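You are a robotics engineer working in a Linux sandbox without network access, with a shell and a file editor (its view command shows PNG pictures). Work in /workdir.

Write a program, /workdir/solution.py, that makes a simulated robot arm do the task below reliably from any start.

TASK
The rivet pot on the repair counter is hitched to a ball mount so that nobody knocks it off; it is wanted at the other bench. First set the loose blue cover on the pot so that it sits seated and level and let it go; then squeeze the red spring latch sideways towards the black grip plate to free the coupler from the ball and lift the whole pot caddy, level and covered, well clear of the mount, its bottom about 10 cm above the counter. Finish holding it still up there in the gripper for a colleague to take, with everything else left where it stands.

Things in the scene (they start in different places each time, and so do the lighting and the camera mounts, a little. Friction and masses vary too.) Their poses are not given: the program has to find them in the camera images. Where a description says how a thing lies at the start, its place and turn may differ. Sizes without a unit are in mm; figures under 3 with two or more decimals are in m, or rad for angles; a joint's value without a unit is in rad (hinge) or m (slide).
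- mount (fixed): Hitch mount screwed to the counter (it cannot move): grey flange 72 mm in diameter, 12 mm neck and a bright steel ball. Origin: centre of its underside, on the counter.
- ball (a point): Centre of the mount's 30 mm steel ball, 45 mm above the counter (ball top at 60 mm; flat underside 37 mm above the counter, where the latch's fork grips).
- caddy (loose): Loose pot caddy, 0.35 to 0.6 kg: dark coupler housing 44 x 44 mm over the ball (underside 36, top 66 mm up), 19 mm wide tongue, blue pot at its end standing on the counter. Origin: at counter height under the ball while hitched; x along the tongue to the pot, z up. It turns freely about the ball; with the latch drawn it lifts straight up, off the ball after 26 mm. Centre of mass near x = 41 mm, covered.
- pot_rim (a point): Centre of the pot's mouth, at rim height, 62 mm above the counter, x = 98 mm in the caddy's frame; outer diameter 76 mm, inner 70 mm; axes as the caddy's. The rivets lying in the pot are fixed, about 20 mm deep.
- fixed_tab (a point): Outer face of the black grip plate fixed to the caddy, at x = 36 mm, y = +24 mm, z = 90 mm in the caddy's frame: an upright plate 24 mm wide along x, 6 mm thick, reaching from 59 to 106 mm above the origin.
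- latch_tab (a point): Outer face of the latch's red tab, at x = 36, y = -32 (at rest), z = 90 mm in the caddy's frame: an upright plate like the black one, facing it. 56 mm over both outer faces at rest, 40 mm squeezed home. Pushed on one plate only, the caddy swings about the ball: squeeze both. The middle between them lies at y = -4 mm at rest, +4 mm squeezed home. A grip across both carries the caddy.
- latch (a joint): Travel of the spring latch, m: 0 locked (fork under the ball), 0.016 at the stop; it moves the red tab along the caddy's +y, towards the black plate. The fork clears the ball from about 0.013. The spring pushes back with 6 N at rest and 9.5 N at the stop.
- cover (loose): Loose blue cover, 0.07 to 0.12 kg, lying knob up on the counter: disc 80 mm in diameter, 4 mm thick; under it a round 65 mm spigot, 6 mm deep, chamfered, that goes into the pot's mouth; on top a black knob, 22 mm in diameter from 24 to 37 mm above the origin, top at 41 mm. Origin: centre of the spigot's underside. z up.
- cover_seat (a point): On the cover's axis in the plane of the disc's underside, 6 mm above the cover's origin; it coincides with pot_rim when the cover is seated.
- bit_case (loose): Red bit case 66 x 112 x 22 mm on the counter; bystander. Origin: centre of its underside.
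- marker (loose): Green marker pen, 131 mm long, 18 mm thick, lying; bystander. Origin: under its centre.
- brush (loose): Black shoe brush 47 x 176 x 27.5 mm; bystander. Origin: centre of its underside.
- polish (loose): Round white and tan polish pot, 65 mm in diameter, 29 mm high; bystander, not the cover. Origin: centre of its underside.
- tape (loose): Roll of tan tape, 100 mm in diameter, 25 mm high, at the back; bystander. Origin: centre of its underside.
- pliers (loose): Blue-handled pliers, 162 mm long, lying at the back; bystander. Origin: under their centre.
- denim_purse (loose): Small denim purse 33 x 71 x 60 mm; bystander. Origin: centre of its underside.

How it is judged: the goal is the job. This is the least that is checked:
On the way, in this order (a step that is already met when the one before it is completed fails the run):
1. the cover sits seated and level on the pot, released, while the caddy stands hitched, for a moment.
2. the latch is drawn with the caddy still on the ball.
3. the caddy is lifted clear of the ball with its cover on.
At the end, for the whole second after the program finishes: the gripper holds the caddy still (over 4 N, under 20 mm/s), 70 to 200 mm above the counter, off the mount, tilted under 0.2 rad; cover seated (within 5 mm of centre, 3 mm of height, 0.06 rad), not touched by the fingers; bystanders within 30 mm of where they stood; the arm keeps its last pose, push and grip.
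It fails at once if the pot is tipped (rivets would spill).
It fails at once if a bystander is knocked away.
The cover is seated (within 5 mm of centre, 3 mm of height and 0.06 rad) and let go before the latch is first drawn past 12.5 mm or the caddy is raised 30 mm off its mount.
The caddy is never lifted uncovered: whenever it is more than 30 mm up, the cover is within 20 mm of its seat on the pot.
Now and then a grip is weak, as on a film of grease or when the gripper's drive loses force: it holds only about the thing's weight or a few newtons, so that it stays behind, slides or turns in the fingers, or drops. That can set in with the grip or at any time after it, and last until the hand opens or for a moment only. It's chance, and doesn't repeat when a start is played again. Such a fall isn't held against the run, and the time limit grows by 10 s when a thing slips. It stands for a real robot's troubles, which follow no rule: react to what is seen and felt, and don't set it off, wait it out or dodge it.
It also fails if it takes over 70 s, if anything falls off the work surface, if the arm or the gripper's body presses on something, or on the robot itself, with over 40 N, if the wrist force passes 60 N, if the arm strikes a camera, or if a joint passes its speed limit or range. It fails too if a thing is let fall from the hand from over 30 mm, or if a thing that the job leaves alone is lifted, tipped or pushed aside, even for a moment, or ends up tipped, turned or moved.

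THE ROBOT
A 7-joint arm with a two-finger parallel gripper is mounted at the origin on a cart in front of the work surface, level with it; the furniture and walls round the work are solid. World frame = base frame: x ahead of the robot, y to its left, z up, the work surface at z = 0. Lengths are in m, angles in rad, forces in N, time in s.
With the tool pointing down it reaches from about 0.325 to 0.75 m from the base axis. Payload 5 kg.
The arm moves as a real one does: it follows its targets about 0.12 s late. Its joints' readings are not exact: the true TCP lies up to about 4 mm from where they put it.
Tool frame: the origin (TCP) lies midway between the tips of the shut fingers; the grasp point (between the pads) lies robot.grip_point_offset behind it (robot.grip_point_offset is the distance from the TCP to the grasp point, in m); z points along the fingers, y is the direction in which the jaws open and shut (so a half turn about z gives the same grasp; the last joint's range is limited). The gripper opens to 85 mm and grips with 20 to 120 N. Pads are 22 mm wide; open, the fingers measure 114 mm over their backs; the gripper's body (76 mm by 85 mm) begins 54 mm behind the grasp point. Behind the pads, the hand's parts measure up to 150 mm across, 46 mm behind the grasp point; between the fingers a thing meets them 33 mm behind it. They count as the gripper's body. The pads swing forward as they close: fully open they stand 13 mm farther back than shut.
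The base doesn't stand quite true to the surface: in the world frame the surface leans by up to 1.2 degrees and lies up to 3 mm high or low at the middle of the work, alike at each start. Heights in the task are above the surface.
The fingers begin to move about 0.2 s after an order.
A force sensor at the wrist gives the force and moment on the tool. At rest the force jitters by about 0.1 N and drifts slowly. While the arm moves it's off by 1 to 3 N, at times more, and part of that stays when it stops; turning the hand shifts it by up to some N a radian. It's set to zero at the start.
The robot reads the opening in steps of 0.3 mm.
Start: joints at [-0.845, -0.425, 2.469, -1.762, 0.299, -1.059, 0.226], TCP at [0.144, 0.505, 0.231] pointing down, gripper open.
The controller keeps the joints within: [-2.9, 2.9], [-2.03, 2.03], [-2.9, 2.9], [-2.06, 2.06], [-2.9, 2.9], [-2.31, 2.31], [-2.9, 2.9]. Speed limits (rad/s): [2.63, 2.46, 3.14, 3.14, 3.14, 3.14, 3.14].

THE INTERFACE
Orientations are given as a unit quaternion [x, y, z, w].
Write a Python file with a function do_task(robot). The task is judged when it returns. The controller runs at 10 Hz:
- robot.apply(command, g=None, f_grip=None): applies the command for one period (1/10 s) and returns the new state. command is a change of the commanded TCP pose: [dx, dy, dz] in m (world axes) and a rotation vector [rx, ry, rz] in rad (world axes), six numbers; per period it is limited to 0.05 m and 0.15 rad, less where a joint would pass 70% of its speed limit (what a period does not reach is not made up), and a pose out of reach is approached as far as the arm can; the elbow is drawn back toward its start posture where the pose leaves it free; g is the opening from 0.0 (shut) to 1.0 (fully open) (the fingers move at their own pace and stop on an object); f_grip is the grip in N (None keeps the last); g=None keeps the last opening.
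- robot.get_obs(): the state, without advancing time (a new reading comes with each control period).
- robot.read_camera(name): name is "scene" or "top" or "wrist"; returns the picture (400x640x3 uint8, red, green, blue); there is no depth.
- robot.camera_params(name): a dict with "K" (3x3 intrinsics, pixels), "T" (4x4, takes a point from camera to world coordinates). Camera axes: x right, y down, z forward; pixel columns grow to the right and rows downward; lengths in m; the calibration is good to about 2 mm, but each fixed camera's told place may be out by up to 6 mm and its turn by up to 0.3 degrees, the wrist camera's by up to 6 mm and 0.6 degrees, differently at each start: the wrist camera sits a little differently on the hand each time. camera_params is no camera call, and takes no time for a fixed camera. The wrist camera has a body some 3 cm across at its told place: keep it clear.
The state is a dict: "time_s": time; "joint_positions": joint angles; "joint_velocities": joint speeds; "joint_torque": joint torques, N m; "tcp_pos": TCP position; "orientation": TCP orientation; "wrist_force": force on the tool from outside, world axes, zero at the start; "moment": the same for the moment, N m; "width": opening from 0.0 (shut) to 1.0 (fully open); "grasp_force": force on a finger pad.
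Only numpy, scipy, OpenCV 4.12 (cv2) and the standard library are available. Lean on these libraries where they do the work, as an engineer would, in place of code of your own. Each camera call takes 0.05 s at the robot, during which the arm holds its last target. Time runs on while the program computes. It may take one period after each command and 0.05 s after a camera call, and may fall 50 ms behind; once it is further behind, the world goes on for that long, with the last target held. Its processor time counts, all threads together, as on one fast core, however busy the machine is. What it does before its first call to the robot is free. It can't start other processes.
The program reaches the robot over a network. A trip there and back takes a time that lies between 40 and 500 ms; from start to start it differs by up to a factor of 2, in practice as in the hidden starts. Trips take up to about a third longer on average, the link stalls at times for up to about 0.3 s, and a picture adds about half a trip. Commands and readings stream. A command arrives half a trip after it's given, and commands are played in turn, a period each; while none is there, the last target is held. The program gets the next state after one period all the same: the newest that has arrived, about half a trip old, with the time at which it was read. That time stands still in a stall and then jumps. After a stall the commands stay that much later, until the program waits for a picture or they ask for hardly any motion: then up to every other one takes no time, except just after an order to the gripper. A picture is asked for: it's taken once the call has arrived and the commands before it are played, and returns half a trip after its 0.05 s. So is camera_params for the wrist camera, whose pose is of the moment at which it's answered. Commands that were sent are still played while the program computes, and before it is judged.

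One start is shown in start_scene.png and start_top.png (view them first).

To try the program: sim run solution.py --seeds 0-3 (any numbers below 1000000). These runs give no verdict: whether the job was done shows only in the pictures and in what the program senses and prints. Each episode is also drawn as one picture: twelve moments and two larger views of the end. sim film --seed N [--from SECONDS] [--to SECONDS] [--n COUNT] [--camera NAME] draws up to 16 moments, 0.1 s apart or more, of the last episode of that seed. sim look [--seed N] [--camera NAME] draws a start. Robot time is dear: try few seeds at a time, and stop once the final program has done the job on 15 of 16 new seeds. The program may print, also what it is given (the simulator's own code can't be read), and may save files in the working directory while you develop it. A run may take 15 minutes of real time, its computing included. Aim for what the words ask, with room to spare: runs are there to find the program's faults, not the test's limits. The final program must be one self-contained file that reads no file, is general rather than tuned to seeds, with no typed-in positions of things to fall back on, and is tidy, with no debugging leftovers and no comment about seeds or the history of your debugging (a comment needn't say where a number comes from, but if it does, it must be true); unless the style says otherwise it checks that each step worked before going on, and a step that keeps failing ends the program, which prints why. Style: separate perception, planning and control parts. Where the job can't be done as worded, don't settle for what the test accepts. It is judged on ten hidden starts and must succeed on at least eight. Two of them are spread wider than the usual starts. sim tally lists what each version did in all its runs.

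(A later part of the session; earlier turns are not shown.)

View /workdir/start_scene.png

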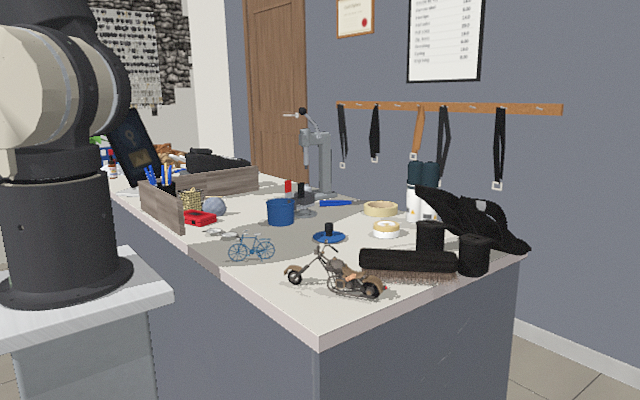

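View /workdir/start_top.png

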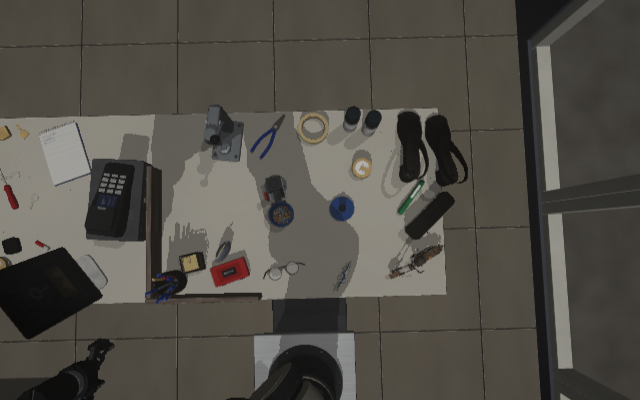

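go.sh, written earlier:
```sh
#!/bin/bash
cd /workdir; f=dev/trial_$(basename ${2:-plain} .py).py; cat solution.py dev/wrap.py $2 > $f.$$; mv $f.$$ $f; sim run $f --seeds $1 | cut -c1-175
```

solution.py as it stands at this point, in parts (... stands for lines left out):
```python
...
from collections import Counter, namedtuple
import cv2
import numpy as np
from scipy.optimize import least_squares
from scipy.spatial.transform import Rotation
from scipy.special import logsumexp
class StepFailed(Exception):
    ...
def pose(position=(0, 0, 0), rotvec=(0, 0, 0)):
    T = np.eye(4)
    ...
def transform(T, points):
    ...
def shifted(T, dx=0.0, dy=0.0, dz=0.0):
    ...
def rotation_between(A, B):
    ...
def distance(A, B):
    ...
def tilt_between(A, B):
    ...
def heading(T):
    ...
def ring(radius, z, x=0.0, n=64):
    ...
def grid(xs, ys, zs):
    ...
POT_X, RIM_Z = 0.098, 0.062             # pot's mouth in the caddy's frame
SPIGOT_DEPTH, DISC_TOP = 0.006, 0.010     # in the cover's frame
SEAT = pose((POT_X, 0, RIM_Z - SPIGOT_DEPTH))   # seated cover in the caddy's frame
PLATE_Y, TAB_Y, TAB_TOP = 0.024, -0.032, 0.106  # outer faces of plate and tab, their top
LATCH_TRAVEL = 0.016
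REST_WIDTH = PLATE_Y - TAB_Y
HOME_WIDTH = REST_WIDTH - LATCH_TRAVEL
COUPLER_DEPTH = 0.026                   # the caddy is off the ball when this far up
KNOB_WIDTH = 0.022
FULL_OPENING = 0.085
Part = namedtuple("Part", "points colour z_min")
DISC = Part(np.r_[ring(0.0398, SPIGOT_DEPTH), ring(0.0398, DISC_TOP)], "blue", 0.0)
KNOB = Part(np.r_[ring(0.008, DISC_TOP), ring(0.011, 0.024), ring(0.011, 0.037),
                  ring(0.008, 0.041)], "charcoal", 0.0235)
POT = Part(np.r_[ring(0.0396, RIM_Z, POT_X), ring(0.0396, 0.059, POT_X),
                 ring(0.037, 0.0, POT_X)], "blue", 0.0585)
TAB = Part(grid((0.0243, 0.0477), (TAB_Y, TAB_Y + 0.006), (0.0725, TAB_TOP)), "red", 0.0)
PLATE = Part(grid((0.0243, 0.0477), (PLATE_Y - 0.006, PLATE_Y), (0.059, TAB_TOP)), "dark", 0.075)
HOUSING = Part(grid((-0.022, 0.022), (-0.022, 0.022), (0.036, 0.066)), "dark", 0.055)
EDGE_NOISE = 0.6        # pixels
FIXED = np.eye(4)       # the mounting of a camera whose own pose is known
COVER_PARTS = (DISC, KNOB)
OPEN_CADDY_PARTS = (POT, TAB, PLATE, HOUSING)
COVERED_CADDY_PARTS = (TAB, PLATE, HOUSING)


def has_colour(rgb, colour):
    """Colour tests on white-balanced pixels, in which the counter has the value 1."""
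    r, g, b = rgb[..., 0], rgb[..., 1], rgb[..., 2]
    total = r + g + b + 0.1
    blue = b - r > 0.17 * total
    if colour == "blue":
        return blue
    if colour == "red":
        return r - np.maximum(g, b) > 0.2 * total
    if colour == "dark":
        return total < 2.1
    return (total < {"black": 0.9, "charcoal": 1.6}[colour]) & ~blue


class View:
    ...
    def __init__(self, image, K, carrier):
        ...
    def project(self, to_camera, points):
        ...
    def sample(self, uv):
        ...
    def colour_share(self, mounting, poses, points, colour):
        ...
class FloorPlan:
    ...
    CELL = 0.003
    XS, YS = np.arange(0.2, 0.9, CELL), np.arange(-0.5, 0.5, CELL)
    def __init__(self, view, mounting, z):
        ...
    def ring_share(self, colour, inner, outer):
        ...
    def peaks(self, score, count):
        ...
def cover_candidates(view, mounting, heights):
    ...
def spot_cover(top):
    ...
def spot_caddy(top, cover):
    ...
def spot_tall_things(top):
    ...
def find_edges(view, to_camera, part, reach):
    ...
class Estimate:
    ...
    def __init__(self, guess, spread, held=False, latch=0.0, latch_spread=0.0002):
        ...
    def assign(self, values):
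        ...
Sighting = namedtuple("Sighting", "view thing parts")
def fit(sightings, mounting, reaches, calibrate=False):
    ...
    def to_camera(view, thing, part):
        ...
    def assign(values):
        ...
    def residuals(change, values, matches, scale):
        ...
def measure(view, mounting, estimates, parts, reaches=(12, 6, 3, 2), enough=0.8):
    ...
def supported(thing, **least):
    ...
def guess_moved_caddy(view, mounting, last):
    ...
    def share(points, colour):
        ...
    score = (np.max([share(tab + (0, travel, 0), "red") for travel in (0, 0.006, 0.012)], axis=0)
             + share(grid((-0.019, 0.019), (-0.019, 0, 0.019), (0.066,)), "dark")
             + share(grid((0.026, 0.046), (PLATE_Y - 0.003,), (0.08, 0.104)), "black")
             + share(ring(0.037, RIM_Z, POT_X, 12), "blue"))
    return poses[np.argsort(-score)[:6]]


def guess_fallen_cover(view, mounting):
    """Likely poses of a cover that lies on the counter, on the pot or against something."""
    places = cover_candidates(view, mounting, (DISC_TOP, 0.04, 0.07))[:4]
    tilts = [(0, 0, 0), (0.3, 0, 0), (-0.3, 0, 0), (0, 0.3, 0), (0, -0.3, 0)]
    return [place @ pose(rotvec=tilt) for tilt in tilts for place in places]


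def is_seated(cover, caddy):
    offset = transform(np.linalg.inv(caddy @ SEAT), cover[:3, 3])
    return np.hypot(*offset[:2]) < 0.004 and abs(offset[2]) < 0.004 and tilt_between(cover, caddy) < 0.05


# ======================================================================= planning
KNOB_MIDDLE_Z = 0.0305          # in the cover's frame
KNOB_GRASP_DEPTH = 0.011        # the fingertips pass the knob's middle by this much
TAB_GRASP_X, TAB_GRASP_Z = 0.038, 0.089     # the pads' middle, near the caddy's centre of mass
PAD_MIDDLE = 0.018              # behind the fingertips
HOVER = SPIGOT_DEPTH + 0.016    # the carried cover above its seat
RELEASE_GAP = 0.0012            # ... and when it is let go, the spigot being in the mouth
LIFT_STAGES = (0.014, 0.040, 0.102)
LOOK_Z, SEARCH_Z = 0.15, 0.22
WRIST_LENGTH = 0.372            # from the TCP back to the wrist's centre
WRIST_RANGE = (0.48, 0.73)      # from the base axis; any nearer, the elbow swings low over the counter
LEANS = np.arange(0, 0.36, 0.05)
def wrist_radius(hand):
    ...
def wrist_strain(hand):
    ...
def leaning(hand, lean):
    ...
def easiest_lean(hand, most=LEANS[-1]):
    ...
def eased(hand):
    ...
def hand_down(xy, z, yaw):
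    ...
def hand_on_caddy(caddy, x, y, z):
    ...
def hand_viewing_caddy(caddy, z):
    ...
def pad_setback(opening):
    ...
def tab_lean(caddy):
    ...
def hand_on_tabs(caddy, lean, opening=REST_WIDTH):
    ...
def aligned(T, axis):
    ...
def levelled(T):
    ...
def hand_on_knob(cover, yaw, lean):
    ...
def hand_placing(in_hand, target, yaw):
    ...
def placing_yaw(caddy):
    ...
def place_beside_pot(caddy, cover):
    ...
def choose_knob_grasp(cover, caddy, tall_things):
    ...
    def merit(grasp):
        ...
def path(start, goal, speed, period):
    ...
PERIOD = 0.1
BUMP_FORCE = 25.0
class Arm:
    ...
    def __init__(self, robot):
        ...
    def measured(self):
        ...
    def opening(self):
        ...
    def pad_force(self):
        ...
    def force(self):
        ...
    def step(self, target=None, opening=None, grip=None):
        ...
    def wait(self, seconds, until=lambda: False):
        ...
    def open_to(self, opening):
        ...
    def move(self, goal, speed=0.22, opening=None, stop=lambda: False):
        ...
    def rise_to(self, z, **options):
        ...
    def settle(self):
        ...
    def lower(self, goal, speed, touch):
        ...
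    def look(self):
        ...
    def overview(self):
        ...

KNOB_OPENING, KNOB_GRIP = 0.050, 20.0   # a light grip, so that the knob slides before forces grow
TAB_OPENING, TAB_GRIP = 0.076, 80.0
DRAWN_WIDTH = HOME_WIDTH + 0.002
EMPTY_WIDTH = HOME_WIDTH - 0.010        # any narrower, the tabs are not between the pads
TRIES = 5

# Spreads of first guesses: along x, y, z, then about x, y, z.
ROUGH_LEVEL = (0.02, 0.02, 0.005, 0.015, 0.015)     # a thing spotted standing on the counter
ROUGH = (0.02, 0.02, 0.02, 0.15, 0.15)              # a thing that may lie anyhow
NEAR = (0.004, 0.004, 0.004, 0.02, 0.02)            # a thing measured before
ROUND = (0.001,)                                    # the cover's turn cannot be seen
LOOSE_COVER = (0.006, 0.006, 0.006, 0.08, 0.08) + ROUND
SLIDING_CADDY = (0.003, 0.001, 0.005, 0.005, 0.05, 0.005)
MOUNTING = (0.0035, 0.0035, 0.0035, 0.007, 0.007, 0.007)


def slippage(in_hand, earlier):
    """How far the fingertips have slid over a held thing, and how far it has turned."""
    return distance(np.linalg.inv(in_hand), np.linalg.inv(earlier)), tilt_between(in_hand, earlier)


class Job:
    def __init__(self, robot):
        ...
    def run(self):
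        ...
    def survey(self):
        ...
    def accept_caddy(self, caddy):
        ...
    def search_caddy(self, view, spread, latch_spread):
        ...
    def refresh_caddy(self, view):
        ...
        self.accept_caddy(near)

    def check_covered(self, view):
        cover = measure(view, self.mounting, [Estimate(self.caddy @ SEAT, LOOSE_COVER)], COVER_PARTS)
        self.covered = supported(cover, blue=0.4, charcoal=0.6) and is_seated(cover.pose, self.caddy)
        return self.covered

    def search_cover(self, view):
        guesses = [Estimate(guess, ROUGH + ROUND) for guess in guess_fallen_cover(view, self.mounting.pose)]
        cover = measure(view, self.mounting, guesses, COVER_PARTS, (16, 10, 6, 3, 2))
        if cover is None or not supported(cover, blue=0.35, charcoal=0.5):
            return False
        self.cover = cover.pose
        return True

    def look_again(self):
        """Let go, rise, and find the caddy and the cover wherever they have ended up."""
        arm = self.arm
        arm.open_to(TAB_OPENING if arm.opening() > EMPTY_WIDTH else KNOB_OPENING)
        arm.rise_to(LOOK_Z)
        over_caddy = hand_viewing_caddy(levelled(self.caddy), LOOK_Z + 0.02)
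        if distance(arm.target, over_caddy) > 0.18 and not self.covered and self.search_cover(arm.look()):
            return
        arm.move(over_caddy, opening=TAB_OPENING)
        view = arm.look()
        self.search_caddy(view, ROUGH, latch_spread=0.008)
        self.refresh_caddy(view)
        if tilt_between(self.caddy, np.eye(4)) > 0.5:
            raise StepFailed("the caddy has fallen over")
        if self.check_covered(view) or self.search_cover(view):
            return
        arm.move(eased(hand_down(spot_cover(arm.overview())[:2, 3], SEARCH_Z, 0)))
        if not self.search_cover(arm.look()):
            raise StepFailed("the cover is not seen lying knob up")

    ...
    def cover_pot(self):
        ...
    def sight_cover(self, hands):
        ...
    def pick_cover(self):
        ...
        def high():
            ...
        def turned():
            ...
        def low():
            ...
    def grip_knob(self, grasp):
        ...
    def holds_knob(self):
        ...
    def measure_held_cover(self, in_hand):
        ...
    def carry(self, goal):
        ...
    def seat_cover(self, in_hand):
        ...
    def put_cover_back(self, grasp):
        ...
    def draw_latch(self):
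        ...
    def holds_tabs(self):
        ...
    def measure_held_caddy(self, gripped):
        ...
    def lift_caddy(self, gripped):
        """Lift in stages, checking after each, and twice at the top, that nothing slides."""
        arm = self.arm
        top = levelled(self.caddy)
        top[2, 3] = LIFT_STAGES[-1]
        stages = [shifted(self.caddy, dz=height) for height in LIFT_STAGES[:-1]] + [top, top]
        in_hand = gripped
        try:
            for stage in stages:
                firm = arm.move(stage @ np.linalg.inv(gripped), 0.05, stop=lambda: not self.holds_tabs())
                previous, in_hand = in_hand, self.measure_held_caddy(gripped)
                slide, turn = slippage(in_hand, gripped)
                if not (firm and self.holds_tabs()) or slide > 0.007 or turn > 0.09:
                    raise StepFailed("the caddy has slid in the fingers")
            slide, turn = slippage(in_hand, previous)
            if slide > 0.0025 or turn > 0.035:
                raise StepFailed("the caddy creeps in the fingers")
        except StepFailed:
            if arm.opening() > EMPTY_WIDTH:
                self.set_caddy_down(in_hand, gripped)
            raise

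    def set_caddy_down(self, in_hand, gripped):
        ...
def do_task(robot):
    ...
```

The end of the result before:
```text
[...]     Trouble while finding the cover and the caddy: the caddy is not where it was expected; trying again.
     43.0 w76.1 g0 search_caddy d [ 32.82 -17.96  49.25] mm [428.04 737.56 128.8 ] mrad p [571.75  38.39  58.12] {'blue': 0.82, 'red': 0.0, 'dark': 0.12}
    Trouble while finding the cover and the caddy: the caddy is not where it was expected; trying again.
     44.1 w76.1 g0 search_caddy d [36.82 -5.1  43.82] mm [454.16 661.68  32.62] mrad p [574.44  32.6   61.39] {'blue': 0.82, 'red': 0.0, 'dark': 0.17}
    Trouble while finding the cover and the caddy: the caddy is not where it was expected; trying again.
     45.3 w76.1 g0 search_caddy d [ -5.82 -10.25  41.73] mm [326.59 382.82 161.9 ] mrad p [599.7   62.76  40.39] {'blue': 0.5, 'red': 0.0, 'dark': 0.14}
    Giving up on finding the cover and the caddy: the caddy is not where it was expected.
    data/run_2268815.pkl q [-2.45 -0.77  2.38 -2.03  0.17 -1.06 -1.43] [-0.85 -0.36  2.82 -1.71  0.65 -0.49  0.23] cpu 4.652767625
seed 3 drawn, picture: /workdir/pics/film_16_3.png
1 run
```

```bash
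cd /workdir; sim film --seed 3 --from 31.6 --to 32.8 --n 12 --camera wrist
```

View /workdir/pics/film_16_3.png

```text
picture: /workdir/pics/part_3_3.png
```

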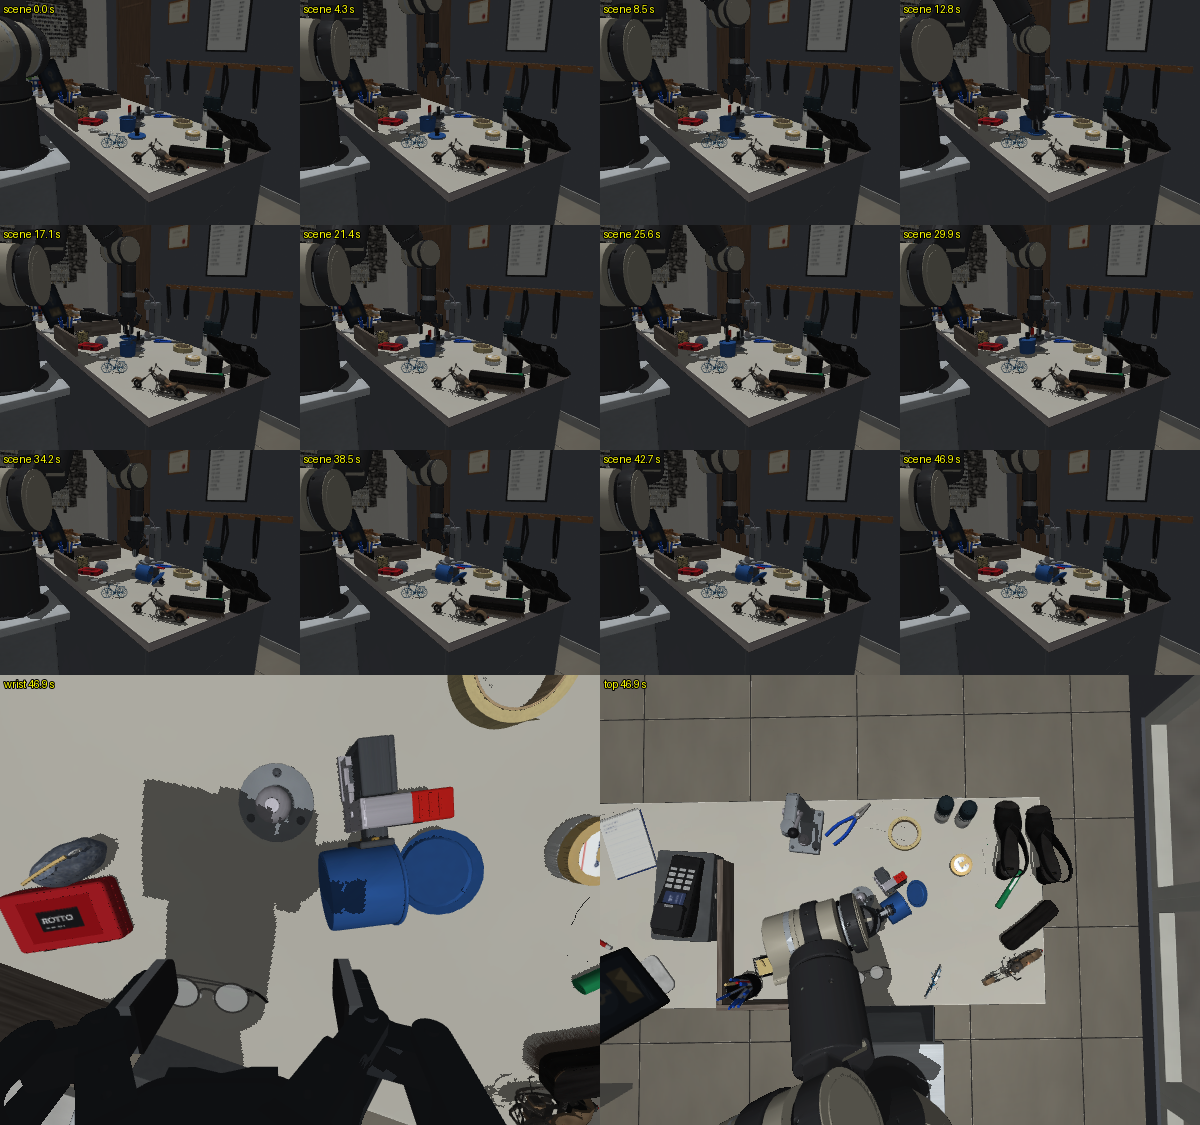

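```bash
cd /workdir; python3 - <<'E'
import pickle,numpy as np
for f,a,b in (('2257215',11.3,13.2),('2257215',26,29.5),('2257977',11.6,13.5),('2267151',11.6,13.4)):
    d=pickle.load(open(f'data/run_{f}.pkl','rb'))
    print(f,' '.join('%.0f/%.1f/%.0f'%(o['tcp_pos'][2]*1e3,o['width']*85,o['grasp_force']) for *_,o in d['log'] if a<o['time_s']<b))
E
python3 - <<'E'
exec(open('dev/ed.py').read())
between('def guess_fallen_cover','def is_seated','''def is_cover(view, mounting, cover):
    """Whether a fit shows the cover, knob up, and not the pot's mouth or the cover's underside."""
    def share(points, colour):
        return view.colour_share(mounting.pose, cover.pose[None], points, colour)[0]

    return (supported(cover, blue=0.35, charcoal=0.45)
            and share(np.r_[ring(0.003, 0.037), ring(0.007, 0.033)], "charcoal") > 0.9
            and share(np.r_[ring(0.02, DISC_TOP), ring(0.03, DISC_TOP)], "blue") > 0.6)


def find_fallen_cover(view, mounting):
    """Pose of a cover that lies on the counter, on the pot or against something; None if not seen."""
    tilts = [(0, 0, 0), (0.3, 0, 0), (-0.3, 0, 0), (0, 0.3, 0), (0, -0.3, 0)]
    for place in cover_candidates(view, mounting.pose, (DISC_TOP, 0.04, 0.07)):
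        guesses = [Estimate(place @ pose(rotvec=tilt), ROUGH + ROUND) for tilt in tilts]
        cover = measure(view, mounting, guesses, COVER_PARTS, (16, 10, 6, 3, 2))
        if is_cover(view, mounting, cover):
            return cover.pose
    return None


''')
between('    def search_cover','    def look_again','''    def search_cover(self, view):
        cover = find_fallen_cover(view, self.mounting)
        if cover is not None:
            self.cover = cover
        return cover is not None

''')
rep("self.covered = supported(cover, blue=0.4, charcoal=0.6) and is_seated","self.covered = is_cover(view, self.mounting, cover) and is_seated")
i=s.index("# Spreads of first guesses");j=s.index("def slippage");blk=s[i:j];s=s[:i].rstrip()+"\n\n\n"+s[j:]
rep("def has_colour",blk+"def has_colour")
s=s.replace("HOUSING)\n\n\n# Spreads","HOUSING)\n\n# Spreads")
rep("            if arm.opening() > EMPTY_WIDTH:\n                self.set","            if arm.opening() > EMPTY_WIDTH and arm.pad_force() > 0.5:\n                self.set")
save()
E
python3 - <<'E'
exec(open('dev/offline.py').read())
for f,i in (('2267002',-6),('2266910',-6),('2267151',-6),('2257977',5),('2257977',7),('2257977',9),('2257215',5),('2261921',15),('2261921',18),('2268815',-1)):
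    d=load(f'data/run_{f}.pkl');j=job(d);v=d['views'][i];t=time.process_time();r=j.search_cover(v);e=m.e
    print(f,r,P(e),v.colour_share(j.mounting.pose,e.pose[None],np.r_[ring(0.003, 0.037), ring(0.007, 0.033)],'charcoal'),v.colour_share(j.mounting.pose,e.pose[None],np.r_[ring(0.02, .01), ring(0.03, .01)],'blue'),'%.2f'%(time.process_time()-t))
E
(cat dev/inj_base.py; echo "DUR,OPEN=3,0.35
TRIG=lambda o:10<o['grasp_force']<30 and o['tcp_pos'][2]>0.08 and np.linalg.norm(o['tcp_pos'][:2]-transform(JOBS[-1].caddy,(POT_X,0,0))[:2])<0.2") > dev/inj_cover.py
cat > dev/inj_down.py <<'E'
_sl=slippage;FIRED=[]
def slippage(a,b):
    A=JOBS[-1].arm
    if not FIRED and A.pad_force()>50 and A.target[2,3]>0.15: FIRED.append(1);print('INJECT');return .02,0
    return _sl(a,b)
E
dev/go.sh 5 dev/inj_down.py & dev/go.sh 6 dev/inj_cover.py; wait
```

```text
2257215 20/50.0/0 20/46.5/0 20/31.9/0 20/24.5/0 20/22.3/0 20/20.7/19 20/20.7/19 20/20.7/20 20/21.3/3 21/21.3/2 25/21.3/2 29/21.3/2 32/21.3/3 35/21.0/3 36/20.7/3 36/20.7/3 36/20.7/3
2257215 36/20.7/20 36/20.7/20 36/20.7/20 39/20.7/20 44/20.7/20 52/20.7/20 62/20.7/20 73/20.7/20 82/20.7/20 90/20.7/20 96/20.7/20 99/20.7/20 100/20.7/20 100/20.7/20 100/20.7/20 100/21.0/8 100/20.4/22 100/20.4/22 101/20.4/22 101/20.4/22 101/20.4/22 101/20.4/22 102/20.4/22 102/20.4/22 102/20.4/22 102/20.4/22 102/20.4/22 101/20.4/22 101/20.4/22 101/20.4/22 101/20.4/22 101/20.4/22
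2257977 16/50.0/0 17/47.5/0 17/33.1/0 17/24.8/0 17/22.6/0 17/20.7/20 17/20.7/19 17/20.7/20 17/21.3/3 18/21.3/3 21/21.3/2 25/21.3/2 29/21.3/3 32/21.3/3 33/21.0/3 33/21.0/3 32/21.0/3
2267151 18/43.0/0 18/29.3/0 18/24.2/0 18/22.0/0 18/20.7/19 18/20.7/20 18/20.7/19 18/21.0/10 20/21.0/9 23/21.0/8 27/21.0/6 31/20.7/8 33/20.4/9 34/20.1/9 34/20.1/9 34/20.1/9 33/20.1/10
2267002 True [545.78  36.9   53.32] tilt [ 1.32 -5.53] latch 0.0 {'blue': 0.91, 'charcoal': 1.0} [0.98] [0.91] 0.11
2266910 True [524.44 148.56  57.25] tilt [ 4.43 10.51] latch 0.0 {'blue': 0.91, 'charcoal': 1.0} [1.] [0.9] 0.10
2267151 True [528.87 159.43  55.3 ] tilt [-0.7   9.86] latch 0.0 {'blue': 0.9, 'charcoal': 0.88} [0.96] [0.91] 0.10
2257977 False [501.44 153.63  22.56] tilt [ 324.04 -614.95] latch 0.0 {'blue': 0.6, 'charcoal': 0.35} [0.51] [0.68] 0.58
2257977 False [509.55 139.5   50.2 ] tilt [ 678.62 -297.93] latch 0.0 {'blue': 0.94, 'charcoal': 0.42} [0.51] [0.67] 0.57
2257977 False [509.53 139.56  49.94] tilt [ 673.27 -305.05] latch 0.0 {'blue': 0.94, 'charcoal': 0.42} [0.48] [0.67] 0.60
2257215 True [ 481.52 -142.57    0.13] tilt [  5.12 -21.22] latch 0.0 {'blue': 1.0, 'charcoal': 0.95} [1.] [0.88] 0.10
2261921 True [552.42 167.16  68.37] tilt [20.88 81.18] latch 0.0 {'blue': 0.77, 'charcoal': 0.61} [1.] [0.91] 0.24
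2261921 True [550.41 166.91  66.44] tilt [22.25 70.18] latch 0.0 {'blue': 0.8, 'charcoal': 0.64} [1.] [0.91] 0.23
2268815 False [540.87 -34.29  22.92] tilt [ 83.74 125.44] latch 0.0 {'blue': 0.32, 'charcoal': 0.0} [0.] [1.] 1.10
seed 6: ran (49.18 s, 0.47 s of it while the program computed)
  peaks (forces smoothed over 0.04 s; joint_speed as a share of its limit): {'wrist_N': 23.65, 'joint_speed': 0.37}
  printed:
      3.2 w50.0 g0 search_caddy d [-0.62  1.54  4.76] mm [-0.73 -8.97  8.16] mrad p [491.97 157.44   4.76] {'blue': 1.0, 'red': 1.0, 'dark': 0.94}
     10.3 w50.0 g0 knob [ 621.17 -130.79    0.12] [-0.64 -5.38] yaw 0.6 lean 0.30 HE d [-0.9   0.53  0.38] mm [ 3.75 -0.02  2.19] mrad
     13.3 w20.7 g20 measure_held_cover d [ 0.27 -0.23 -0.31] mm [-1.57 -1.29 -0.02] mrad p [ 9.19  0.34 18.41] {'blue': 0.74}
    INJECT 15.875
    Trouble while covering the pot: the cover has left the fingers; trying again.
     19.8 w76.1 g0 search_caddy d [-0.94 -0.45 -0.07] mm [ 1.25  6.47 -3.25] mrad p [492.98 157.68   4.68] {'blue': 1.0, 'red': 0.97, 'dark': 0.95}
     19.8 w76.1 g0 refresh_caddy d [ 0.3  -0.09  0.13] mm [-1.5  -4.66 -1.25] mrad p [492.71 157.84   4.81] {'red': 0.97, 'dark': 0.94}
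     19.8 w76.1 g0 check_covered d [ 0.33  0.06 -4.84] mm [ 9.41 41.11  0.  ] mrad p [397.07 179.06  56.67] {'blue': 0.93, 'charcoal': 0.0}
     19.8 w76.1 g0 find_fallen_cover d [4.33 0.81 4.09] mm [7.15 3.41 0.  ] mrad p [414.33  64.81   4.09] {'blue': 1.0, 'charcoal': 1.0}
     23.8 w50.0 g0 knob [415.18  63.     3.28] [ 3.96 18.77] yaw -1.0 lean 0.34 HE d [-0.9   0.53  0.38] mm [ 3.75 -0.02  2.19] mrad
     26.8 w20.7 g20 measure_held_cover d [-0.34 -0.23 -0.59] mm [ 3.41  4.57 -0.  ] mrad p [10.67  0.41 18.21] {'blue': 0.74}
     29.6 w20.7 g20 measure_held_cover d [ 0.05  0.08 -0.3 ] mm [-3.29 -4.11 -0.  ] mrad p [10.73  0.33 18.5 ] {'blue': 0.78}
     31.6 w20.7 g20 refresh_caddy d [-1.42  0.09 -2.79] mm [ 0.62 11.19 -1.21] mrad p [494.06 157.45   2.01] {'red': 0.94, 'dark': 0.94}
     34.5 w20.7 g20 lower True [0.02 0.06 0.55] [0.42 0.7  1.64]
     36.8 w76.1 g0 refresh_caddy d [ 1.62 -0.78  1.48] mm [-2.33 -9.78  0.25] mrad p [492.64 158.56   3.48] {'red': 1.0, 'dark': 0.94}
     36.8 w76.1 g0 check_covered d [-0.77  0.24  1.03] mm [ 4.78 15.48  0.01] mrad p [398.   179.37  61.06] {'blue': 0.93, 'charcoal': 0.92}
     39.6 w76.1 g0 refresh_caddy d [ 1.24 -0.23 -1.16] mm [-3.01 -3.07  0.52] mrad p [491.48 159.07   2.33] {'red': 0.98, 'dark': 0.89}
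     44.1 w36.3 g83 measure_held_caddy d [-0.36  0.47 -1.74] mm [12.42  9.49 -9.64] mrad p [38.36 -3.53 71.26] {'red': 0.79, 'dark': 0.81}
     45.4 w36.3 g83 measure_held_caddy d [-0.61  0.36 -1.88] mm [11.26 11.54 -8.99] mrad p [38.61 -3.64 71.41] {'red': 0.79, 'dark': 0.84}
     47.0 w36.3 g83 measure_held_caddy d [-0.34  0.41 -1.74] mm [ 11.47   9.6  -10.26] mrad p [38.34 -3.59 71.26] {'red': 0.77, 'dark': 0.8}
     47.9 w36.3 g83 measure_held_caddy d [-0.41  0.4  -1.76] mm [ 11.34  10.35 -10.73] mrad p [38.41 -3.6  71.29] {'red': 0.77, 'dark': 0.82}
    Done: the covered caddy is held above its mount.
    data/run_2270395.pkl q [-2.71 -1.17  2.18 -2.01  0.16 -1.46 -0.51] [-0.85 -0.43  2.81 -1.01  1.08 -0.62  0.72] cpu 2.493678797
seed 6 drawn, picture: /workdir/pics/film_18_6.png
1 run
seed 5: ran (59.32 s, 4.02 s of it while the program computed)
  peaks (forces smoothed over 0.04 s; joint_speed as a share of its limit): {'wrist_N': 15.21, 'joint_speed': 0.46}
  printed:
      3.4 w50.0 g0 search_caddy d [ 0.68  0.46 -1.96] mm [-2.76  0.14  7.6 ] mrad p [569.95  99.83  -1.96] {'blue': 1.0, 'red': 1.0, 'dark': 0.9}
     10.4 w50.0 g0 knob [ 572.21 -137.08   -4.1 ] [7.13 1.78] yaw 0.1 lean 0.01 HE d [-1.07  3.97 -0.43] mm [-0.85  0.56 -0.59] mrad
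     13.5 w20.7 g20 measure_held_cover d [ 0.08 -0.08  0.04] mm [-13.19  -8.44  -0.01] mrad p [ 0.07  0.09 19.46] {'blue': 0.81}
     16.9 w20.7 g20 measure_held_cover d [ 0.   -0.01  0.08] mm [ 2.84  4.61 -0.01] mrad p [ 0.07  0.1  19.38] {'blue': 0.85}
     18.8 w20.7 g20 refresh_caddy d [ 4.82 -0.61 -1.64] mm [  3.33 -10.87  -1.52] mrad p [565.09  99.97  -3.61] {'red': 0.96, 'dark': 0.98}
     21.7 w20.7 g20 lower True [-0.02  0.01  0.17] [ 0.   -0.32 -0.2 ]
     23.8 w76.1 g0 refresh_caddy d [-0.14 -0.33  0.64] mm [-3.    2.07 -3.21] mrad p [565.21 100.32  -2.97] {'red': 0.97, 'dark': 0.92}
     23.8 w76.1 g0 check_covered d [-0.2   0.5   0.53] mm [6.23 7.38 0.  ] mrad p [468.38  90.66  54.4 ] {'blue': 0.94, 'charcoal': 0.92}
     26.7 w76.1 g0 refresh_caddy d [ 0.85 -0.83 -0.96] mm [-3.37 -3.65  0.22] mrad p [564.28 101.07  -3.93] {'red': 0.87, 'dark': 0.91}
     31.0 w36.3 g83 measure_held_caddy d [-0.74  0.49 -2.53] mm [ 10.97  17.88 -13.74] mrad p [38.74 -3.51 72.05] {'red': 0.68, 'dark': 0.75}
     32.9 w36.3 g83 measure_held_caddy d [-0.7   0.23 -2.98] mm [  8.89  18.58 -13.5 ] mrad p [38.7  -3.77 72.51] {'red': 0.68, 'dark': 0.72}
     35.4 w36.3 g83 measure_held_caddy d [-0.56  0.2  -2.93] mm [  8.46  16.79 -14.17] mrad p [38.56 -3.8  72.45] {'red': 0.68, 'dark': 0.73}
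    INJECT
     40.6 w40.1 g8 lower True [ 0.2  -0.01  0.37] [-0.81  3.24 19.66]
    Trouble while lifting the caddy: the caddy has slid in the fingers; trying again.
     44.4 w76.1 g0 search_caddy d [-0.8   2.75  3.41] mm [  6.97 -21.59 -19.88] mrad p [565.69  98.54  -0.54] {'blue': 1.0, 'red': 0.97, 'dark': 0.89}
     44.4 w76.1 g0 refresh_caddy d [-0.93 -0.18 -1.16] mm [-1.8  13.47 -0.2 ] mrad p [566.52  98.88  -1.73] {'red': 1.0, 'dark': 0.91}
     44.4 w76.1 g0 check_covered d [-0.32  0.16 -0.7 ] mm [ 0.75 11.46  0.  ] mrad p [471.8   80.11  55.48] {'blue': 0.95, 'charcoal': 1.0}
     47.5 w76.1 g0 refresh_caddy d [ 0.29 -0.85 -2.27] mm [-2.19  4.11 -2.35] mrad p [566.03  99.65  -3.99] {'red': 0.93, 'dark': 0.88}
     51.9 w36.3 g83 measure_held_caddy d [-1.47 -0.07 -1.81] mm [  6.32  23.44 -11.75] mrad p [39.47 -4.07 71.34] {'red': 0.68, 'dark': 0.78}
     53.8 w36.3 g83 measure_held_caddy d [11.46  0.35 -6.44] mm [  10.64 -113.32  -13.37] mrad p [41.4  -3.65 70.52] {'red': 0.72, 'dark': 0.79}
     56.0 w36.3 g83 measure_held_caddy d [-1.71  0.13 -1.38] mm [  7.52  26.02 -12.93] mrad p [39.71 -3.87 70.91] {'red': 0.67, 'dark': 0.75}
     57.4 w36.3 g83 measure_held_caddy d [-1.59  0.04 -1.6 ] mm [  7.64  24.76 -10.85] mrad p [39.59 -3.96 71.13] {'red': 0.66, 'dark': 0.76}
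    Done: the covered caddy is held above its mount.
    data/run_2270565.pkl q [-2.68 -0.93  2.27 -2.02  0.24 -1.06 -1.38] [-0.85 -0.43  2.81 -1.57  0.6  -0.63  0.29] cpu 8.223461835
seed 5 drawn, picture: /workdir/pics/film_19_5.png
1 run
```

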